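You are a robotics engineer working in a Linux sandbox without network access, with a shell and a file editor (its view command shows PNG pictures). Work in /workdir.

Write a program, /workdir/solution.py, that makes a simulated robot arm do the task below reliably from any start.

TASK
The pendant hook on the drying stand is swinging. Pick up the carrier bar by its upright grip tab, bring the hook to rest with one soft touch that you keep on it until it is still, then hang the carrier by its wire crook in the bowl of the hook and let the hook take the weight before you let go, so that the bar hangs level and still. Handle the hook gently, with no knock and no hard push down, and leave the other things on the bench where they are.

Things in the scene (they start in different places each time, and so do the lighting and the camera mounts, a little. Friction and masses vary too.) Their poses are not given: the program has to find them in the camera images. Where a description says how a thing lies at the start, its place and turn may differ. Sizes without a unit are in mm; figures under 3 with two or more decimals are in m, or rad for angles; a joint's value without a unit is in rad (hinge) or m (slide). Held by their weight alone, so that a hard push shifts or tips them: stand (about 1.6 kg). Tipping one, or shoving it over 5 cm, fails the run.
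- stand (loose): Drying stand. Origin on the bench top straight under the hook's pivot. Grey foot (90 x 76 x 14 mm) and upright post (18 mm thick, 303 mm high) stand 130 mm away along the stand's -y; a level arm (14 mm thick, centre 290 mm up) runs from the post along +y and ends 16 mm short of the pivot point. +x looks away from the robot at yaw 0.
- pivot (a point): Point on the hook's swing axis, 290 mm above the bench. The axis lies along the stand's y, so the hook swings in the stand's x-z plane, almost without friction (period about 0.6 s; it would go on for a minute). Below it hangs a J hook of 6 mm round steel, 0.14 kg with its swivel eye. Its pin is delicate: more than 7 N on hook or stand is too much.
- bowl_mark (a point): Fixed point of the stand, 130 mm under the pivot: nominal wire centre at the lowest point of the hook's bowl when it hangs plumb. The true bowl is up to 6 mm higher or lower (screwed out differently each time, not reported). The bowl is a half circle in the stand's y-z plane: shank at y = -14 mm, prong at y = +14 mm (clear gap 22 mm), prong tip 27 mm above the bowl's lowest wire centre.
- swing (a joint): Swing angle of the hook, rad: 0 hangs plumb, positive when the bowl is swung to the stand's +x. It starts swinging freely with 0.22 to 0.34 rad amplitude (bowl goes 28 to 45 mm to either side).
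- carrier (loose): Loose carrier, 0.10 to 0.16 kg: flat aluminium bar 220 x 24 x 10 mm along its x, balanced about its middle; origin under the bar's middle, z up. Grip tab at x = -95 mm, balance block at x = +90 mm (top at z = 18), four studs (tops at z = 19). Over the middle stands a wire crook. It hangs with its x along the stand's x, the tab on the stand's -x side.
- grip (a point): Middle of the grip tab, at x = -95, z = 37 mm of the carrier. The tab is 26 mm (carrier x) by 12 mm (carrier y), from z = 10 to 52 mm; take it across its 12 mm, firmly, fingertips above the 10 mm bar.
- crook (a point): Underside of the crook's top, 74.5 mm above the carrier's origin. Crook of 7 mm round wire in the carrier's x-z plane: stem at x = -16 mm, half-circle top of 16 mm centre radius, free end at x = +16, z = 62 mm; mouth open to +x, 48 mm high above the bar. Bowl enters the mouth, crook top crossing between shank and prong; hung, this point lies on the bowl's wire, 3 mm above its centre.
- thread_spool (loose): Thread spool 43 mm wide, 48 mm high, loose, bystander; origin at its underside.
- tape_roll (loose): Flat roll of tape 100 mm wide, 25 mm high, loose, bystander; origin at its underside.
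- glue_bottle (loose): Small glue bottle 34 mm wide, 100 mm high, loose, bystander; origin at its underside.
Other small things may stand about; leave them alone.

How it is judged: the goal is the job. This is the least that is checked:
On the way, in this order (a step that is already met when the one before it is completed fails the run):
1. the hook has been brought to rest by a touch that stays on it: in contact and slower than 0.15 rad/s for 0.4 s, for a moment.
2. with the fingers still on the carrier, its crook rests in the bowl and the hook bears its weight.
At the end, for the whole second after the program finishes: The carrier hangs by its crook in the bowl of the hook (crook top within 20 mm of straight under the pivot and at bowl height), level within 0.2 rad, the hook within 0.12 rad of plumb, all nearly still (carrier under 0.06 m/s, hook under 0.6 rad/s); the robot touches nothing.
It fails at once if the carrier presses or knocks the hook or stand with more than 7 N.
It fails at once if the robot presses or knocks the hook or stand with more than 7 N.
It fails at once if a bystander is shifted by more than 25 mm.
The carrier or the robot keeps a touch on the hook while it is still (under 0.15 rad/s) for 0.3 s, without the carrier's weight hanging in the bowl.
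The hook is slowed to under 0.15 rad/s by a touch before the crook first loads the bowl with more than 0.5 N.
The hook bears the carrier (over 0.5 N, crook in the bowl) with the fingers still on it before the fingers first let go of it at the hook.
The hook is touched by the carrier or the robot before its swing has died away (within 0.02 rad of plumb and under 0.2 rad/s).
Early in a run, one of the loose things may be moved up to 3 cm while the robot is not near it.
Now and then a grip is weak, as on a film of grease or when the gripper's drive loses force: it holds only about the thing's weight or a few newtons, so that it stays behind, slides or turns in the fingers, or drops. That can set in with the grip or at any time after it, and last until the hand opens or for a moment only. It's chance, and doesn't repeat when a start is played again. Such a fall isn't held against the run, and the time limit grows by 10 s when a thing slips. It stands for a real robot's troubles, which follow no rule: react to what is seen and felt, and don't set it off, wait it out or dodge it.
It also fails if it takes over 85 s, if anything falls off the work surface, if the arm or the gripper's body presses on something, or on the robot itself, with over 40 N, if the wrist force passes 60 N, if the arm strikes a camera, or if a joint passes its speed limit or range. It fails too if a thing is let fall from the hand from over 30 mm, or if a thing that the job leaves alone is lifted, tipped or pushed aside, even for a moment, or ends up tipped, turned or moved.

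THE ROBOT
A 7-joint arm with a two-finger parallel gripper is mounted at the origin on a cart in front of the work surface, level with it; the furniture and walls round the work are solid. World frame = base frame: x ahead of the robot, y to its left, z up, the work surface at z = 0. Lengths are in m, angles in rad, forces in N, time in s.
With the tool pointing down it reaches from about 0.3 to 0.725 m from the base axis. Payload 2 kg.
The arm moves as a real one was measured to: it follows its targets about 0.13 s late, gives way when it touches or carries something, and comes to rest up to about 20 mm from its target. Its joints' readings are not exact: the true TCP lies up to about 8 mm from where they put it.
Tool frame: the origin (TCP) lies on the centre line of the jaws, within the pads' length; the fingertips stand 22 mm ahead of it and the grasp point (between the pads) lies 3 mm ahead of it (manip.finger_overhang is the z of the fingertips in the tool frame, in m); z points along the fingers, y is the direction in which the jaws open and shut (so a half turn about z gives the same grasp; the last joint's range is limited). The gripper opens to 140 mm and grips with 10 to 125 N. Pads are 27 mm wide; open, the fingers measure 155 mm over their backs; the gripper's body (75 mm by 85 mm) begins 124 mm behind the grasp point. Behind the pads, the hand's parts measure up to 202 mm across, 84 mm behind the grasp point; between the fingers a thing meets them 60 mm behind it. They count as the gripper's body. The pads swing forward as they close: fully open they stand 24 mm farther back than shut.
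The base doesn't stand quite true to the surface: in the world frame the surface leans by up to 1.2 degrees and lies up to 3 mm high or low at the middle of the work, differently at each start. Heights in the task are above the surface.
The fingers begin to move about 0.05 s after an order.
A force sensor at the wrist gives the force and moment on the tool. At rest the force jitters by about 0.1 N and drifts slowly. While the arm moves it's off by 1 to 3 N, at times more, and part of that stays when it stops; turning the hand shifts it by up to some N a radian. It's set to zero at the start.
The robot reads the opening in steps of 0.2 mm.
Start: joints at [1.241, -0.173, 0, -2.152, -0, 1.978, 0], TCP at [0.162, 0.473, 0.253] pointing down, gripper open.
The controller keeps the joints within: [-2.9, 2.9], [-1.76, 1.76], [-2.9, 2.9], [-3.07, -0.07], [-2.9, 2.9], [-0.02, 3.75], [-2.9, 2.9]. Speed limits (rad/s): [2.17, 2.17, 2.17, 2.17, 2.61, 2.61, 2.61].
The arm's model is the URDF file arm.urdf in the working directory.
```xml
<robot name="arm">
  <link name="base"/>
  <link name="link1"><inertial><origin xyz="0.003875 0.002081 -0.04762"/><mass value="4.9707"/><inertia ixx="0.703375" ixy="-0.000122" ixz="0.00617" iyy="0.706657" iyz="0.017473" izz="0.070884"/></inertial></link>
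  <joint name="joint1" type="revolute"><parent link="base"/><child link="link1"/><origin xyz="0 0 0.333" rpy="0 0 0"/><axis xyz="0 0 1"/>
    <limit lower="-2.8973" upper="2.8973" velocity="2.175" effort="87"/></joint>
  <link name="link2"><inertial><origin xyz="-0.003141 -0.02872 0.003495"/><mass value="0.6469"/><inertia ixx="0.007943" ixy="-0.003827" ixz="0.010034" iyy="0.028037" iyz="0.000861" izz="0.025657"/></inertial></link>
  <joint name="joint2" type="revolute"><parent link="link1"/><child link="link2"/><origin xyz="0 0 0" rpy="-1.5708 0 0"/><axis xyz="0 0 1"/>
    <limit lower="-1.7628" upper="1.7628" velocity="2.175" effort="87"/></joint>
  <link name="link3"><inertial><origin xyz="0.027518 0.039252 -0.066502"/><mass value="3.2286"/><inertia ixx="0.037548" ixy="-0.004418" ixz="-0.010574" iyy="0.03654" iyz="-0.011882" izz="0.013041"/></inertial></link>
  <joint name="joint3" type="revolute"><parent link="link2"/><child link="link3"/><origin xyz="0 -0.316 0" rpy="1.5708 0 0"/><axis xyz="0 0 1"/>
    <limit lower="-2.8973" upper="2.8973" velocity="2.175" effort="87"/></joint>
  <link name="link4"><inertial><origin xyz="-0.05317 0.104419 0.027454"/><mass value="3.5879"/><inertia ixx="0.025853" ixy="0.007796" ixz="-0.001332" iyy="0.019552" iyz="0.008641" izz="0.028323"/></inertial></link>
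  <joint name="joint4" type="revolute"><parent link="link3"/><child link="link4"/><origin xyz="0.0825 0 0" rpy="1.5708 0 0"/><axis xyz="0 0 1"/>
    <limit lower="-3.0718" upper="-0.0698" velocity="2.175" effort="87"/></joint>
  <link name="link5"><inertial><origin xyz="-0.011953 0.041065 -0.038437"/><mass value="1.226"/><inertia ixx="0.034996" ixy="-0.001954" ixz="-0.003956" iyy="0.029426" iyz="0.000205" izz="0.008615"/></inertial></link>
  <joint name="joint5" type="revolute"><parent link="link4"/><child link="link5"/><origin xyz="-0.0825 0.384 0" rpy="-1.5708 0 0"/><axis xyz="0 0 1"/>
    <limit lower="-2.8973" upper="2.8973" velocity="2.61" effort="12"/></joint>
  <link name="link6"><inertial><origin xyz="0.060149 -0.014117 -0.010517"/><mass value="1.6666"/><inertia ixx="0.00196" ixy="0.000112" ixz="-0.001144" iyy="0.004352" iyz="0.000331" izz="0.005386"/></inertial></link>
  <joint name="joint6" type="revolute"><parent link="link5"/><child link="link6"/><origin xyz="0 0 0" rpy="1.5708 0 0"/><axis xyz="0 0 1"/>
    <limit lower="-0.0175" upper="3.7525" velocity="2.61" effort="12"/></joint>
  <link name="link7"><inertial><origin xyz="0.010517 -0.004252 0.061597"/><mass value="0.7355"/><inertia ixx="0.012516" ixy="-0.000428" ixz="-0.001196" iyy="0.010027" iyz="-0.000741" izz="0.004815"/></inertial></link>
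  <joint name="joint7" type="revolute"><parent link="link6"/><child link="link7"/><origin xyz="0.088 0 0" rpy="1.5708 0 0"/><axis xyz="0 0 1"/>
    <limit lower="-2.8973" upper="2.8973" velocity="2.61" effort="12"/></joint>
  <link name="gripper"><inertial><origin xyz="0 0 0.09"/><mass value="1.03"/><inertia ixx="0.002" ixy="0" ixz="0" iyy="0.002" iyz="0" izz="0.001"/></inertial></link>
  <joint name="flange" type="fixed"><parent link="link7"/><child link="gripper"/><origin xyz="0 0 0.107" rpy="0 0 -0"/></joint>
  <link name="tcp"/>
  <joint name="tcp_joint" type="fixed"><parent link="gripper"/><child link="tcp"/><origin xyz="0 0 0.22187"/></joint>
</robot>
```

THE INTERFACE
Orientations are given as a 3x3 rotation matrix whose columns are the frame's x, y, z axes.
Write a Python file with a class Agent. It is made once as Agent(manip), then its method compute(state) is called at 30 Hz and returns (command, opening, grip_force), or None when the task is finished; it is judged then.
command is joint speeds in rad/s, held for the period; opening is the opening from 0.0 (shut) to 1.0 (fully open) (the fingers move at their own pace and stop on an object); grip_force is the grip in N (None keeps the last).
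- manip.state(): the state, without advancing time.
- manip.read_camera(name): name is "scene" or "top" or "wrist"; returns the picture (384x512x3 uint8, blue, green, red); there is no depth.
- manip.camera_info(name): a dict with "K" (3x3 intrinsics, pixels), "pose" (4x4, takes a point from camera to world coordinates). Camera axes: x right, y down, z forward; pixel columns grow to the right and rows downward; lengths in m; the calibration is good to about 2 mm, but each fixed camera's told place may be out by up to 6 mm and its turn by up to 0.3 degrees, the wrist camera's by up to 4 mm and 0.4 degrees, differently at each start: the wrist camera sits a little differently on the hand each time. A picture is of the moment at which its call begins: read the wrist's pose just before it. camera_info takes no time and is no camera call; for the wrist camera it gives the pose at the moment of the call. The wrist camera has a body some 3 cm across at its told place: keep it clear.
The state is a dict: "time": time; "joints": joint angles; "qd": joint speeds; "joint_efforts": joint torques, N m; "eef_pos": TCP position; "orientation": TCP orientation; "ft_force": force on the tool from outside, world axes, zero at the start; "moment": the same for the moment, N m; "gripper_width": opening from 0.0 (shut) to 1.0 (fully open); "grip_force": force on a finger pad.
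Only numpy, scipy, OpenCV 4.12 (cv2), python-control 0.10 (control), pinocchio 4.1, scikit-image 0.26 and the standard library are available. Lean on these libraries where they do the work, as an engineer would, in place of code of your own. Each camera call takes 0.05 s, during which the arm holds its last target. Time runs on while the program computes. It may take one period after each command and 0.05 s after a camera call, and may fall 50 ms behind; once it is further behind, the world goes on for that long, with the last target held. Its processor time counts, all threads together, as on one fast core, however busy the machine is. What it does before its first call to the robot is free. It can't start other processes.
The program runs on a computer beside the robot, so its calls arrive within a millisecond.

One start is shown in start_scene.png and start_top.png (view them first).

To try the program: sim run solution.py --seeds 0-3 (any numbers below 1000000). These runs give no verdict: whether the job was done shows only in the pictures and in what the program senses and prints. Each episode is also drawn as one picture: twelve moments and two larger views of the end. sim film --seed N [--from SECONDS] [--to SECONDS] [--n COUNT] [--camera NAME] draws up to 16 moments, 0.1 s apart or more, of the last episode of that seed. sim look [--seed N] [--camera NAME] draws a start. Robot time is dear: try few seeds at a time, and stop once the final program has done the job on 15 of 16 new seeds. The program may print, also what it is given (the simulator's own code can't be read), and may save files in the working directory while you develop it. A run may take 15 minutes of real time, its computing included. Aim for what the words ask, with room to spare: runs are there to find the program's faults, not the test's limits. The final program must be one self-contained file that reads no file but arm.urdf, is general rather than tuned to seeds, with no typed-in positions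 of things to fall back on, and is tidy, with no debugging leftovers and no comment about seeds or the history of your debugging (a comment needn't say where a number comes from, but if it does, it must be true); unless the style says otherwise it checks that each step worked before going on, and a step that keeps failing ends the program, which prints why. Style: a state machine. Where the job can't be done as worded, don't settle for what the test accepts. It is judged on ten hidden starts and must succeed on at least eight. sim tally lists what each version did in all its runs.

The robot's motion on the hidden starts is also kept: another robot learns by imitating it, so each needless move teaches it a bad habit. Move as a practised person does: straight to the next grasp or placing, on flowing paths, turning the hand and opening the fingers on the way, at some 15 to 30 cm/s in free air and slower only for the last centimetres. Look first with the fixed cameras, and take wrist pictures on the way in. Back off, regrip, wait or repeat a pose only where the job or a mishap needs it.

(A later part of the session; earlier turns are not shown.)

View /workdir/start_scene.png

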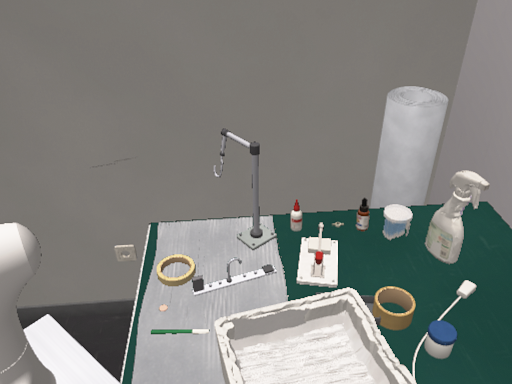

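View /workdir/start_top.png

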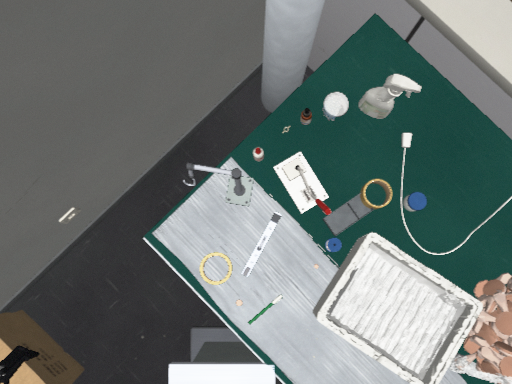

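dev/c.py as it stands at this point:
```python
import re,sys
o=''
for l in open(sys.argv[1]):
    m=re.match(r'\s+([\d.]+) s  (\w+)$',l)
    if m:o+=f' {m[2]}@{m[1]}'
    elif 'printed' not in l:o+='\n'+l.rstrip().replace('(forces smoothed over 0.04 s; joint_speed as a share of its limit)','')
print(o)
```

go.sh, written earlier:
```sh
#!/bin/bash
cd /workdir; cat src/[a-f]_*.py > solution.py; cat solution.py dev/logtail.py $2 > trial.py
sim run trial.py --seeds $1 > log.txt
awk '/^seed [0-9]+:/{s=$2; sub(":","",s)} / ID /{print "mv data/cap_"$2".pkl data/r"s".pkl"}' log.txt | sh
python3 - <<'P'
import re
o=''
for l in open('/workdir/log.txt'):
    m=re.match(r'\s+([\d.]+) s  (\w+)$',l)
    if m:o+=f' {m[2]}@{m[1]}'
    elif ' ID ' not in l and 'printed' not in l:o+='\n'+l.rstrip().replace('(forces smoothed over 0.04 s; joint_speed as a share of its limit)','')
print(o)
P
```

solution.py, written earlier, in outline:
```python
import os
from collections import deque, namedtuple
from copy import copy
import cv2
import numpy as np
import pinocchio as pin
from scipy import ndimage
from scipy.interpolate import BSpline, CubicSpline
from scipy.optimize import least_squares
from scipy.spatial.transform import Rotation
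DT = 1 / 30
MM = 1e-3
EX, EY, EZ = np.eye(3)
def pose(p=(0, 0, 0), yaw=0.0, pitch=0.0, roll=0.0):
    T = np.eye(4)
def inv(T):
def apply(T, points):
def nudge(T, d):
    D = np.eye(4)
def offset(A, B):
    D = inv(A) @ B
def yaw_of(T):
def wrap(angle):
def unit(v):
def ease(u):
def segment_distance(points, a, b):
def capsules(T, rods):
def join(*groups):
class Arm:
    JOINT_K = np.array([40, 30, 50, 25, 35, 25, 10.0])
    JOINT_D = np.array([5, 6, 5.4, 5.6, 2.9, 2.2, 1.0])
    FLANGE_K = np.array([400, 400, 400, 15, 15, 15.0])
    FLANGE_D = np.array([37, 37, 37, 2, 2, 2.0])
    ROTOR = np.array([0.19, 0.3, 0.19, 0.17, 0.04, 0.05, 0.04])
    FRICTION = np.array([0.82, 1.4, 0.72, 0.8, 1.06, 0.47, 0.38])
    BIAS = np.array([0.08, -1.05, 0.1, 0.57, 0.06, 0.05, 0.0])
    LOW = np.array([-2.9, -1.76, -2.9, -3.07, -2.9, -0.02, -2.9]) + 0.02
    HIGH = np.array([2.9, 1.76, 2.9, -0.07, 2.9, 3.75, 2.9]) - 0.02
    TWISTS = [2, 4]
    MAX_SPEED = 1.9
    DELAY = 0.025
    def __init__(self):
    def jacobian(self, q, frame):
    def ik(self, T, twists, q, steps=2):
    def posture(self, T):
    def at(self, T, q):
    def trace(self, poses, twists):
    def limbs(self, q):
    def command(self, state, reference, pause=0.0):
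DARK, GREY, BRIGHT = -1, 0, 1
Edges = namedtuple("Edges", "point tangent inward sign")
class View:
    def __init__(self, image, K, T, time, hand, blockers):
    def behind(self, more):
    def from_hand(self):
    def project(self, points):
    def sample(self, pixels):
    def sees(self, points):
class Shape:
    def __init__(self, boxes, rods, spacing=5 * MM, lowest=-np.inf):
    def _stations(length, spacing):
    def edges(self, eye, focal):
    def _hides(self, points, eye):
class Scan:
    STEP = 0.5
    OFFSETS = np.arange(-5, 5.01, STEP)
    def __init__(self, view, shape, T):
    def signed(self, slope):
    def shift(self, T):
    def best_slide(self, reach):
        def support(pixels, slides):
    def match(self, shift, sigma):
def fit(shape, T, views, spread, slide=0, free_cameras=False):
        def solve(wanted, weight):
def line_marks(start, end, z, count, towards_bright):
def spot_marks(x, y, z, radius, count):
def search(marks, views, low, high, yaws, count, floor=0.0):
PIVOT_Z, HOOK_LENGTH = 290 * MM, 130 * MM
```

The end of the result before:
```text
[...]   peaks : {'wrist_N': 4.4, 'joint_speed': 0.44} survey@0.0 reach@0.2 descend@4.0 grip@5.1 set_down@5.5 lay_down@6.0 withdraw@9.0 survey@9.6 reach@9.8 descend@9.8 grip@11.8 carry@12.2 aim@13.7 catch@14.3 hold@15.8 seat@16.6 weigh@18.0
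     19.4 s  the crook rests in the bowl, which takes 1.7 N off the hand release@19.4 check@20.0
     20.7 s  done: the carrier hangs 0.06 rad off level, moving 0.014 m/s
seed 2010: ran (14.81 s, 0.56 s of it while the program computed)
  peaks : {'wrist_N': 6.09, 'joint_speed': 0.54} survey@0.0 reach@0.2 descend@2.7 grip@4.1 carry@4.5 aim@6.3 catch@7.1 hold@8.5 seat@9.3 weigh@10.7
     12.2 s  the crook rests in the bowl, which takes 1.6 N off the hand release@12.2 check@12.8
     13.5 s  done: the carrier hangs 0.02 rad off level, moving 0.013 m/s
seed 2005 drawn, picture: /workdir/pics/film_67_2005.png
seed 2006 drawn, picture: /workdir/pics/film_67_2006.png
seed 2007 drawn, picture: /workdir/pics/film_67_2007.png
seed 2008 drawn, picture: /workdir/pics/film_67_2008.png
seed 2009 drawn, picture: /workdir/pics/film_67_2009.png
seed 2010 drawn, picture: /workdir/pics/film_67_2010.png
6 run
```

```bash
cd /workdir && sim run solution.py --seeds 2011-2016 > v3.txt; python3 dev/c.py v3.txt
```

View /workdir/pics/film_67_2009.png

```text

seed 2011: ran (21.27 s, 1.03 s of it while the program computed)
  peaks : {'wrist_N': 3.43, 'joint_speed': 0.43} survey@0.0 reach@0.2 descend@3.0 grip@4.6 set_down@5.0 lay_down@5.4 withdraw@8.5 survey@9.1 reach@9.2 descend@9.3 grip@10.9 carry@11.3 aim@13.1 catch@13.6 hold@15.4 seat@16.2 weigh@17.6
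     18.6 s  the crook rests in the bowl, which takes 1.5 N off the hand release@18.6 check@19.3
     20.0 s  done: the carrier hangs 0.01 rad off level, moving 0.013 m/s
seed 2012: ran (14.77 s, 0.32 s of it while the program computed)
  peaks : {'wrist_N': 4.21, 'joint_speed': 0.36} survey@0.0 reach@0.2 descend@2.7 grip@4.0 carry@4.5 aim@6.2 catch@7.1 hold@8.6 seat@9.4 weigh@10.8
     12.1 s  the crook rests in the bowl, which takes 1.6 N off the hand release@12.1 check@12.8
     13.5 s  done: the carrier hangs 0.01 rad off level, moving 0.013 m/s
seed 2013: ran (29.59 s, 0.44 s of it while the program computed)
  peaks : {'wrist_N': 6.64, 'joint_speed': 0.4} survey@0.0 reach@0.2 descend@2.8 grip@4.1 carry@4.5 aim@6.7 catch@7.7 hold@9.1
    the hand hides the hook; going on after a timed hold seat@10.4
     11.6 s  slip: a jolt at the wrist recover@11.6
     12.2 s  the carrier has turned -0.00 rad in the fingers level@12.2 weigh@13.6
     14.8 s  slip: the crook is not in the bowl recover@14.8
     15.5 s  the carrier has turned -0.01 rad in the fingers level@15.5 weigh@16.8
     18.0 s  slip: the crook is not in the bowl recover@18.0
     18.7 s  the carrier has turned -0.01 rad in the fingers level@18.7 weigh@20.0
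     21.3 s  slip: the crook is not in the bowl recover@21.3
     22.0 s  the carrier has turned -0.01 rad in the fingers level@22.0 weigh@23.3
     24.5 s  slip: the crook is not in the bowl recover@24.5
     25.1 s  the carrier has turned -0.01 rad in the fingers level@25.1 weigh@26.5
     28.0 s  slip: the crook is not in the bowl recover@28.0
     28.0 s  giving up: 'recover' was tried 5 times without the job getting done
seed 2014: ran (14.44 s, 0.33 s of it while the program computed)
  peaks : {'wrist_N': 3.53, 'joint_speed': 0.38} survey@0.0 reach@0.2 descend@2.8 grip@4.2 carry@4.6 aim@6.3 catch@7.0 hold@8.4 seat@9.2 weigh@10.5
     11.8 s  the crook rests in the bowl, which takes 1.6 N off the hand release@11.8 check@12.5
     13.1 s  done: the carrier hangs 0.01 rad off level, moving 0.023 m/s
seed 2015: ran (14.49 s, 0.47 s of it while the program computed)
  peaks : {'wrist_N': 3.06, 'joint_speed': 0.43} survey@0.0 reach@0.2 descend@2.7 grip@4.0 carry@4.5 aim@6.3 catch@7.1 hold@8.5 seat@9.3 weigh@10.7
     11.9 s  the crook rests in the bowl, which takes 1.6 N off the hand release@11.9 check@12.5
     13.2 s  done: the carrier hangs 0.01 rad off level, moving 0.019 m/s
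seed 2016: ran (14.75 s, 0.53 s of it while the program computed)
  peaks : {'wrist_N': 3.34, 'joint_speed': 0.44} survey@0.0 reach@0.2 descend@3.0 grip@4.3 carry@4.7 aim@6.6 catch@7.4 hold@8.6 seat@9.4 weigh@10.8
     12.1 s  the crook rests in the bowl, which takes 1.6 N off the hand release@12.1 check@12.8
     13.4 s  done: the carrier hangs 0.01 rad off level, moving 0.019 m/s
seed 2011 drawn, picture: /workdir/pics/film_73_2011.png
seed 2012 drawn, picture: /workdir/pics/film_73_2012.png
seed 2013 drawn, picture: /workdir/pics/film_73_2013.png
seed 2014 drawn, picture: /workdir/pics/film_73_2014.png
seed 2015 drawn, picture: /workdir/pics/film_73_2015.png
seed 2016 drawn, picture: /workdir/pics/film_73_2016.png
6 run
```

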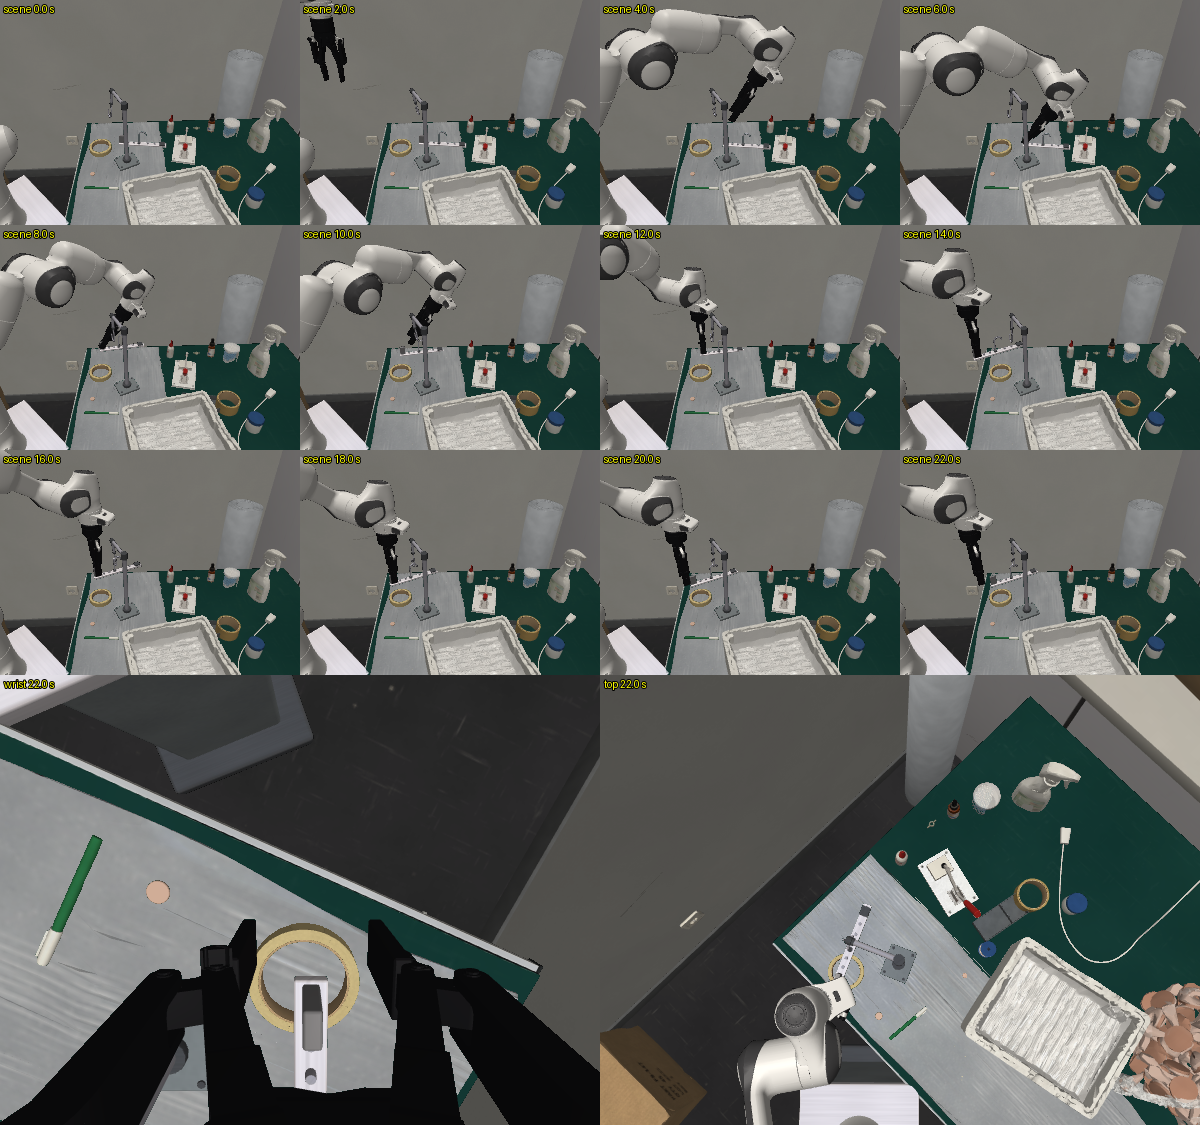

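```bash
cd /workdir && cp solution.py solution_v15of16.py && sed -i 's/_CUT=40/_CUT=15/' dev/logtail.py && dev/go.sh 2013; sed -i 's/_CUT=15/_CUT=40/' dev/logtail.py; python3 - <<'P'
import pickle,numpy as np,cv2
import solution as S
np.set_printoptions(suppress=True,linewidth=200)
d=pickle.load(open('data/r2013.pkl','rb'))
st=d['stand']; drop=d['drop']; print(S.to_vector(st),drop)
print(' '.join(f"{t:.1f}:{a:.2f}" for t,a in d['track']))
ims=[]
for v in d['V']:
    if v[0]=='scene' and (v[4]<0.5 or 6.8<v[4]<7.4 or 8.9<v[4]<15) and len(ims)<40:
        im=cv2.imdecode(v[1],1); view=S.View(im,v[2],v[3],0,0,0); p=view.project(S.apply(st,np.array([-0.02,0,.19]))).astype(int)
        c=cv2.resize(im[p[1]-50:p[1]+50,p[0]-50:p[0]+50],None,fx=3,fy=3,interpolation=cv2.INTER_CUBIC); cv2.putText(c,f'{v[4]:.1f}',(5,20),0,.6,(0,255,255),2); ims.append(c)
ims=ims[:5]+ims[5::2]
while len(ims)%4: ims.append(0*ims[0])
cv2.imwrite('m.png',np.vstack([np.hstack(ims[i:i+4]) for i in range(0,len(ims),4)]))
for f in d['F']:
    if f[0]<15: print(round(f[0],2),f[1],np.round(S.to_vector(f[3])*[1e3,1e3,1e3,1,1,1],3),round(f[4],2))
for l in d['L'][::2]:
    if 10.3<l['time']<15.5:
        H=S.pose(l['eef_pos']);H[:3,:3]=l['orientation'];H=H@S.UPRIGHT
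        cr=None if l['held'] is None else np.round(1000*(S.apply(S.inv(st)@H@l['held'],0.0715*S.EZ)-(0.16-drop)*S.EZ),1)
        print(f"{l['time']:.2f} hand={np.round(S.to_vector(S.inv(st)@H)[[0,1,2,4]],4)} crook={cr} F={np.round(st[:3,:3].T@l['ft_force'],1)} My={l['moment']@H[:3,1]:.2f}")
P
```

View /workdir/m.png

```text

seed 2013: ran (16.37 s, 0.46 s of it while the program computed)
  peaks : {'wrist_N': 5.19, 'joint_speed': 0.4} survey@0.0 reach@0.2 descend@2.7 grip@4.0 carry@4.5 aim@6.6 catch@7.3 hold@9.2
    the hand hides the hook; going on after a timed hold seat@10.6
     11.7 s  slip: a jolt at the wrist recover@11.7
     12.3 s  the carrier has turned -0.00 rad in the fingers level@12.3 weigh@13.7
     14.9 s  slip: the crook is not in the bowl recover@14.9
seed 2013 drawn, picture: /workdir/pics/film_74_2013.png
1 run
[ 0.57880201  0.16831279 -0.00339793  0.29088553  0.01249575  0.00054001] 0.009000000000000001
0.0:-0.16 5.8:-0.06 6.1:-0.03 6.5:0.06 6.7:0.03 6.8:-0.05 7.0:0.01 7.2:0.11 7.3:0.03 7.5:-0.04 10.9:0.12 11.1:0.08 11.2:-0.29 11.4:0.07 12.2:0.02
0.03 STAND [580.432 171.715   0.861   0.288   0.011   0.001] 0.66
0.03 STAND [592.176 174.698   0.624   0.214   0.01   -0.001] 0.5
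0.03 STAND [578.355 171.7     0.769   0.292   0.013   0.001] 0.65
0.03 STAND [488.428  60.676   1.208   1.48    0.004   0.014] 0.41
0.03 STAND [580.191 171.646   0.823   0.29    0.012   0.001] 0.66
0.03 STAND [580.222 171.644   0.846   0.29    0.012   0.001] 0.66
0.03 STAND [580.048 171.626   0.843   0.291   0.012   0.001] 0.66
0.03 STAND [580.271 171.789   0.885   0.288   0.012   0.001] 0.66
0.03 STAND [579.551 171.843   0.87    0.294   0.013   0.001] 0.66
0.03 STAND [579.668 171.263   0.381   0.291   0.012   0.001] 0.66
0.03 CARRIER_RESTING [598.294 -69.872   2.105  -0.658   0.004  -0.   ] 0.73
1.87 STAND [579.735 171.165   0.304   0.291   0.013   0.   ] 0.66
1.87 CARRIER_RESTING [598.242 -69.869   2.156  -0.657   0.006  -0.   ] 0.73
2.57 STAND [579.974 171.292   0.353   0.289   0.012   0.   ] 0.66
2.57 CARRIER_RESTING [598.264 -69.866   2.113  -0.658   0.006  -0.001] 0.73
3.0 CARRIER_RESTING [599.647 -72.31   -0.013  -0.652  -0.001  -0.005] 0.66
3.25 CARRIER_RESTING [599.696 -72.802  -0.864  -0.652  -0.012  -0.004] 0.66
3.47 CARRIER_RESTING [599.036 -72.671  -0.03   -0.652  -0.008  -0.007] 0.64
4.32 STAND [579.525 171.047   0.901   0.288   0.014   0.   ] 0.71
4.32 CARRIER_RESTING [598.799 -69.051   2.85   -0.655   0.008   0.002] 0.75
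5.02 CARRIER [ 93.974  -0.08  -44.021  -0.003   0.004   0.   ] 0.72
5.02 STAND [578.323 167.812  -2.265   0.29    0.014   0.   ] 0.66
5.38 CARRIER [ 94.009  -1.471 -43.51    0.002   0.008   0.   ] 0.69
5.38 STAND [579.106 168.256  -3.516   0.288   0.013  -0.   ] 0.6
5.75 CARRIER [ 94.174  -2.242 -43.858   0.004   0.005  -0.   ] 0.65
5.75 STAND [578.286 167.983  -3.289   0.293   0.013   0.   ] 0.67
6.12 CARRIER [ 93.811  -1.173 -44.95    0.004   0.006  -0.001] 0.58
6.12 STAND [579.047 168.363  -3.403   0.289   0.012   0.   ] 0.66
6.48 CARRIER [ 93.04   -0.516 -44.729  -0.001  -0.001  -0.   ] 0.59
6.48 STAND [579.128 168.325  -3.486   0.289   0.012   0.   ] 0.66
6.65 CARRIER [ 92.91   -0.392 -44.487   0.001   0.001  -0.   ] 0.57
6.65 STAND [579.313 168.359  -3.489   0.288   0.012   0.   ] 0.66
6.82 CARRIER [ 93.185  -0.297 -44.748  -0.      0.001  -0.   ] 0.58
6.98 CARRIER [ 92.733   0.039 -44.589  -0.006  -0.003  -0.001] 0.57
7.15 CARRIER [ 93.008  -0.127 -44.736  -0.001   0.002  -0.001] 0.59
7.32 CARRIER [ 92.887  -0.318 -44.668   0.001   0.002  -0.   ] 0.58
7.48 CARRIER [ 93.329  -0.498 -44.759   0.007   0.004  -0.   ] 0.59
9.25 CARRIER [ 92.743   1.385 -44.795  -0.007  -0.002  -0.   ] 0.57
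9.42 CARRIER [ 92.746   1.429 -44.819  -0.008  -0.003  -0.   ] 0.56
9.58 CARRIER [ 92.775   1.267 -44.823  -0.005  -0.003  -0.   ] 0.57
9.75 CARRIER [ 92.812   1.254 -44.867  -0.005  -0.002  -0.   ] 0.57
9.92 CARRIER [ 92.691   1.334 -44.791  -0.007  -0.003  -0.   ] 0.57
10.08 CARRIER [ 92.789   1.271 -44.933  -0.007  -0.002  -0.   ] 0.57
10.25 CARRIER [ 92.791   1.291 -45.003  -0.007  -0.002  -0.   ] 0.57
10.42 CARRIER [ 92.766   1.39  -44.958  -0.01   -0.003  -0.   ] 0.57
10.58 CARRIER [ 92.859   1.302 -44.963  -0.007  -0.001  -0.   ] 0.57
10.75 CARRIER [ 92.911   1.06  -44.849  -0.005   0.     -0.   ] 0.57
10.92 CARRIER [ 92.785   1.291 -44.877  -0.006   0.     -0.   ] 0.56
11.08 CARRIER [ 92.816   1.388 -45.011  -0.01   -0.004  -0.   ] 0.57
11.25 CARRIER [ 92.984   1.027 -44.964  -0.004   0.     -0.   ] 0.58
11.42 CARRIER [ 92.966   1.347 -44.85   -0.009  -0.004  -0.   ] 0.56
12.05 CARRIER [ 92.933   1.169 -44.926  -0.003  -0.005  -0.   ] 0.59
12.22 CARRIER [ 92.91    0.997 -44.661  -0.003  -0.003   0.   ] 0.59
13.58 CARRIER [ 93.2     1.099 -43.933  -0.008  -0.014  -0.   ] 0.6
14.82 CARRIER [ 93.532   1.5   -43.573  -0.011  -0.013   0.   ] 0.56
10.42 hand=[-0.0733  0.0015  0.1562 -0.0031] crook=[19.3  2.2 32. ] F=[-0.2  1.6 -0.9] My=0.17
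10.58 hand=[-0.0733  0.0015  0.1562 -0.0031] crook=[19.2  2.3 32. ] F=[-0.2  1.3 -1. ] My=0.17
10.75 hand=[-0.0741  0.0015  0.1555 -0.0014] crook=[18.6  2.3 31.1] F=[-0.1  1.3 -1.1] My=0.16
10.92 hand=[-0.0762  0.0015  0.1523  0.0006] crook=[16.7  2.2 27.8] F=[ 0.   1.1 -1.1] My=0.16
11.08 hand=[-0.0788  0.0005  0.1469  0.0008] crook=[14.1  1.8 22.4] F=[ 0.2  1.5 -1.6] My=0.16
11.25 hand=[-0.0818 -0.0018  0.1419  0.0028] crook=[10.9  0.  17.2] F=[ 0.2  1.5 -1.7] My=0.16
11.42 hand=[-0.0836 -0.0025  0.1387  0.0034] crook=[ 9.4 -0.7 13.9] F=[-0.3  1.7 -1.3] My=0.13
11.58 hand=[-0.0864 -0.0024  0.1348  0.0038] crook=[ 6.4 -0.5 10.1] F=[-0.2  1.4 -1. ] My=0.14
11.65 hand=[-0.0876 -0.0024  0.1335  0.0026] crook=[ 5.2 -0.4  8.8] F=[-0.6  1.6  1. ] My=0.03
11.72 hand=[-0.0884 -0.0024  0.1328  0.0002] crook=None F=[0.2 1.4 0.9] My=-0.01
11.78 hand=[-0.0891 -0.0024  0.1327 -0.0019] crook=None F=[-0.6  1.7  0.1] My=0.11
11.85 hand=[-0.0888 -0.0024  0.1332 -0.0029] crook=None F=[ 0.2  1.1 -0.9] My=0.10
11.92 hand=[-0.0884 -0.0024  0.1334 -0.0031] crook=None F=[-0.1  1.4 -0.8] My=0.16
11.98 hand=[-0.0882 -0.0024  0.1334 -0.0023] crook=None F=[-0.2  1.2 -0.6] My=0.13
12.05 hand=[-0.0879 -0.0024  0.1334 -0.002 ] crook=None F=[ 0.   1.5 -0.7] My=0.11
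12.22 hand=[-0.0873 -0.0024  0.1332 -0.0018] crook=None F=[-0.4  1.5 -0.6] My=0.10
12.38 hand=[-0.0874 -0.0024  0.1332 -0.0016] crook=None F=[-0.1  1.5 -0.1] My=0.09
12.45 hand=[-0.0874 -0.0024  0.1332 -0.0015] crook=None F=[-0.3  1.8 -0.1] My=0.10
12.52 hand=[-0.0874 -0.0024  0.1332 -0.0015] crook=None F=[-0.2  1.7 -0.1] My=0.09
12.58 hand=[-0.0875 -0.0024  0.1331 -0.0014] crook=None F=[ 0.   1.5 -0.2] My=0.08
12.65 hand=[-0.0876 -0.0024  0.133  -0.0012] crook=None F=[-0.2  1.5  0.2] My=0.07
12.72 hand=[-0.0879 -0.0024  0.1328 -0.0006] crook=None F=[-0.2  1.6  0.4] My=0.03
12.78 hand=[-0.088  -0.0024  0.1327 -0.0003] crook=None F=[-0.6  1.7  1. ] My=-0.01
12.85 hand=[-0.0881 -0.0024  0.1326 -0.0004] crook=None F=[-0.2  1.8  1.1] My=-0.04
12.92 hand=[-0.0883 -0.0024  0.1325 -0.0006] crook=None F=[-0.2  1.6  1.3] My=-0.05
12.98 hand=[-0.0886 -0.0024  0.1324 -0.0009] crook=None F=[-0.4  1.8  1.8] My=-0.08
13.05 hand=[-0.089  -0.0023  0.1322 -0.0012] crook=None F=[-0.3  1.5  2.3] My=-0.10
13.12 hand=[-0.0892 -0.0021  0.1321 -0.0014] crook=None F=[-0.1  1.7  2. ] My=-0.12
13.18 hand=[-0.0893 -0.0018  0.132  -0.0016] crook=None F=[-0.1  1.9  2.5] My=-0.13
13.25 hand=[-0.0893 -0.0016  0.1318 -0.002 ] crook=None F=[-0.   1.9  2.7] My=-0.15
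13.32 hand=[-0.0893 -0.0014  0.1317 -0.0022] crook=None F=[-0.   1.7  2.9] My=-0.15
13.38 hand=[-0.0893 -0.0013  0.1316 -0.0023] crook=None F=[-0.1  1.7  3.1] My=-0.17
13.45 hand=[-0.0893 -0.0013  0.1316 -0.0024] crook=None F=[0.  1.7 2.8] My=-0.17
13.52 hand=[-0.0893 -0.0013  0.1316 -0.0024] crook=None F=[-0.2  1.7  2.8] My=-0.17
13.58 hand=[-0.0893 -0.0013  0.1316 -0.0024] crook=None F=[0.  1.9 2.7] My=-0.17
13.75 hand=[-0.0894 -0.0013  0.1316 -0.0024] crook=[2.7 0.1 8.4] F=[-0.1  1.8  2.9] My=-0.17
13.82 hand=[-0.0894 -0.0013  0.1315 -0.0026] crook=[2.7 0.1 8.3] F=[-0.2  1.9  2.9] My=-0.18
13.88 hand=[-0.0893 -0.0013  0.1314 -0.0031] crook=[2.8 0.1 8.2] F=[-0.1  1.9  3.3] My=-0.19
13.95 hand=[-0.0892 -0.0013  0.1312 -0.0037] crook=[2.8 0.2 8.1] F=[-0.4  2.   3.3] My=-0.20
14.02 hand=[-0.0892 -0.0012  0.1311 -0.0042] crook=[2.9 0.3 8. ] F=[-0.1  1.9  3.3] My=-0.21
14.08 hand=[-0.0891 -0.0011  0.1309 -0.0046] crook=[2.9 0.4 7.9] F=[-0.2  2.1  3.5] My=-0.23
14.15 hand=[-0.0891 -0.001   0.1307 -0.0051] crook=[2.9 0.5 7.7] F=[-0.3  1.9  3.4] My=-0.23
14.22 hand=[-0.089  -0.0009  0.1305 -0.0057] crook=[3.  0.7 7.6] F=[-0.2  2.1  3.8] My=-0.25
14.28 hand=[-0.089  -0.0008  0.1303 -0.0062] crook=[3.  0.8 7.4] F=[-0.1  2.3  3.6] My=-0.26
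14.35 hand=[-0.0889 -0.0007  0.1301 -0.0067] crook=[3.1 0.9 7.3] F=[-0.4  2.6  4.1] My=-0.27
14.42 hand=[-0.0887 -0.0006  0.1299 -0.0072] crook=[3.2 1.  7.1] F=[-0.3  2.5  4.3] My=-0.28
14.48 hand=[-0.0886 -0.0005  0.1296 -0.0078] crook=[3.4 1.1 6.9] F=[-0.3  2.8  4.7] My=-0.30
14.55 hand=[-0.0884 -0.0003  0.1294 -0.0083] crook=[3.5 1.3 6.7] F=[-0.1  2.9  4.9] My=-0.31
14.62 hand=[-0.0882 -0.0002  0.1292 -0.0088] crook=[3.7 1.4 6.5] F=[-0.3  3.   4.7] My=-0.33
14.68 hand=[-0.088  -0.0001  0.1289 -0.0093] crook=[3.9 1.5 6.4] F=[-0.4  3.4  4.9] My=-0.34
14.75 hand=[-0.0879 -0.0001  0.1288 -0.0098] crook=[4.  1.6 6.3] F=[-0.2  3.3  4.9] My=-0.35
14.82 hand=[-0.0878 -0.      0.1288 -0.0101] crook=[4.1 1.6 6.3] F=[-0.3  3.2  5.1] My=-0.34
14.98 hand=[-0.0877 -0.      0.1288 -0.0102] crook=None F=[-0.6  3.2  4.9] My=-0.24
```

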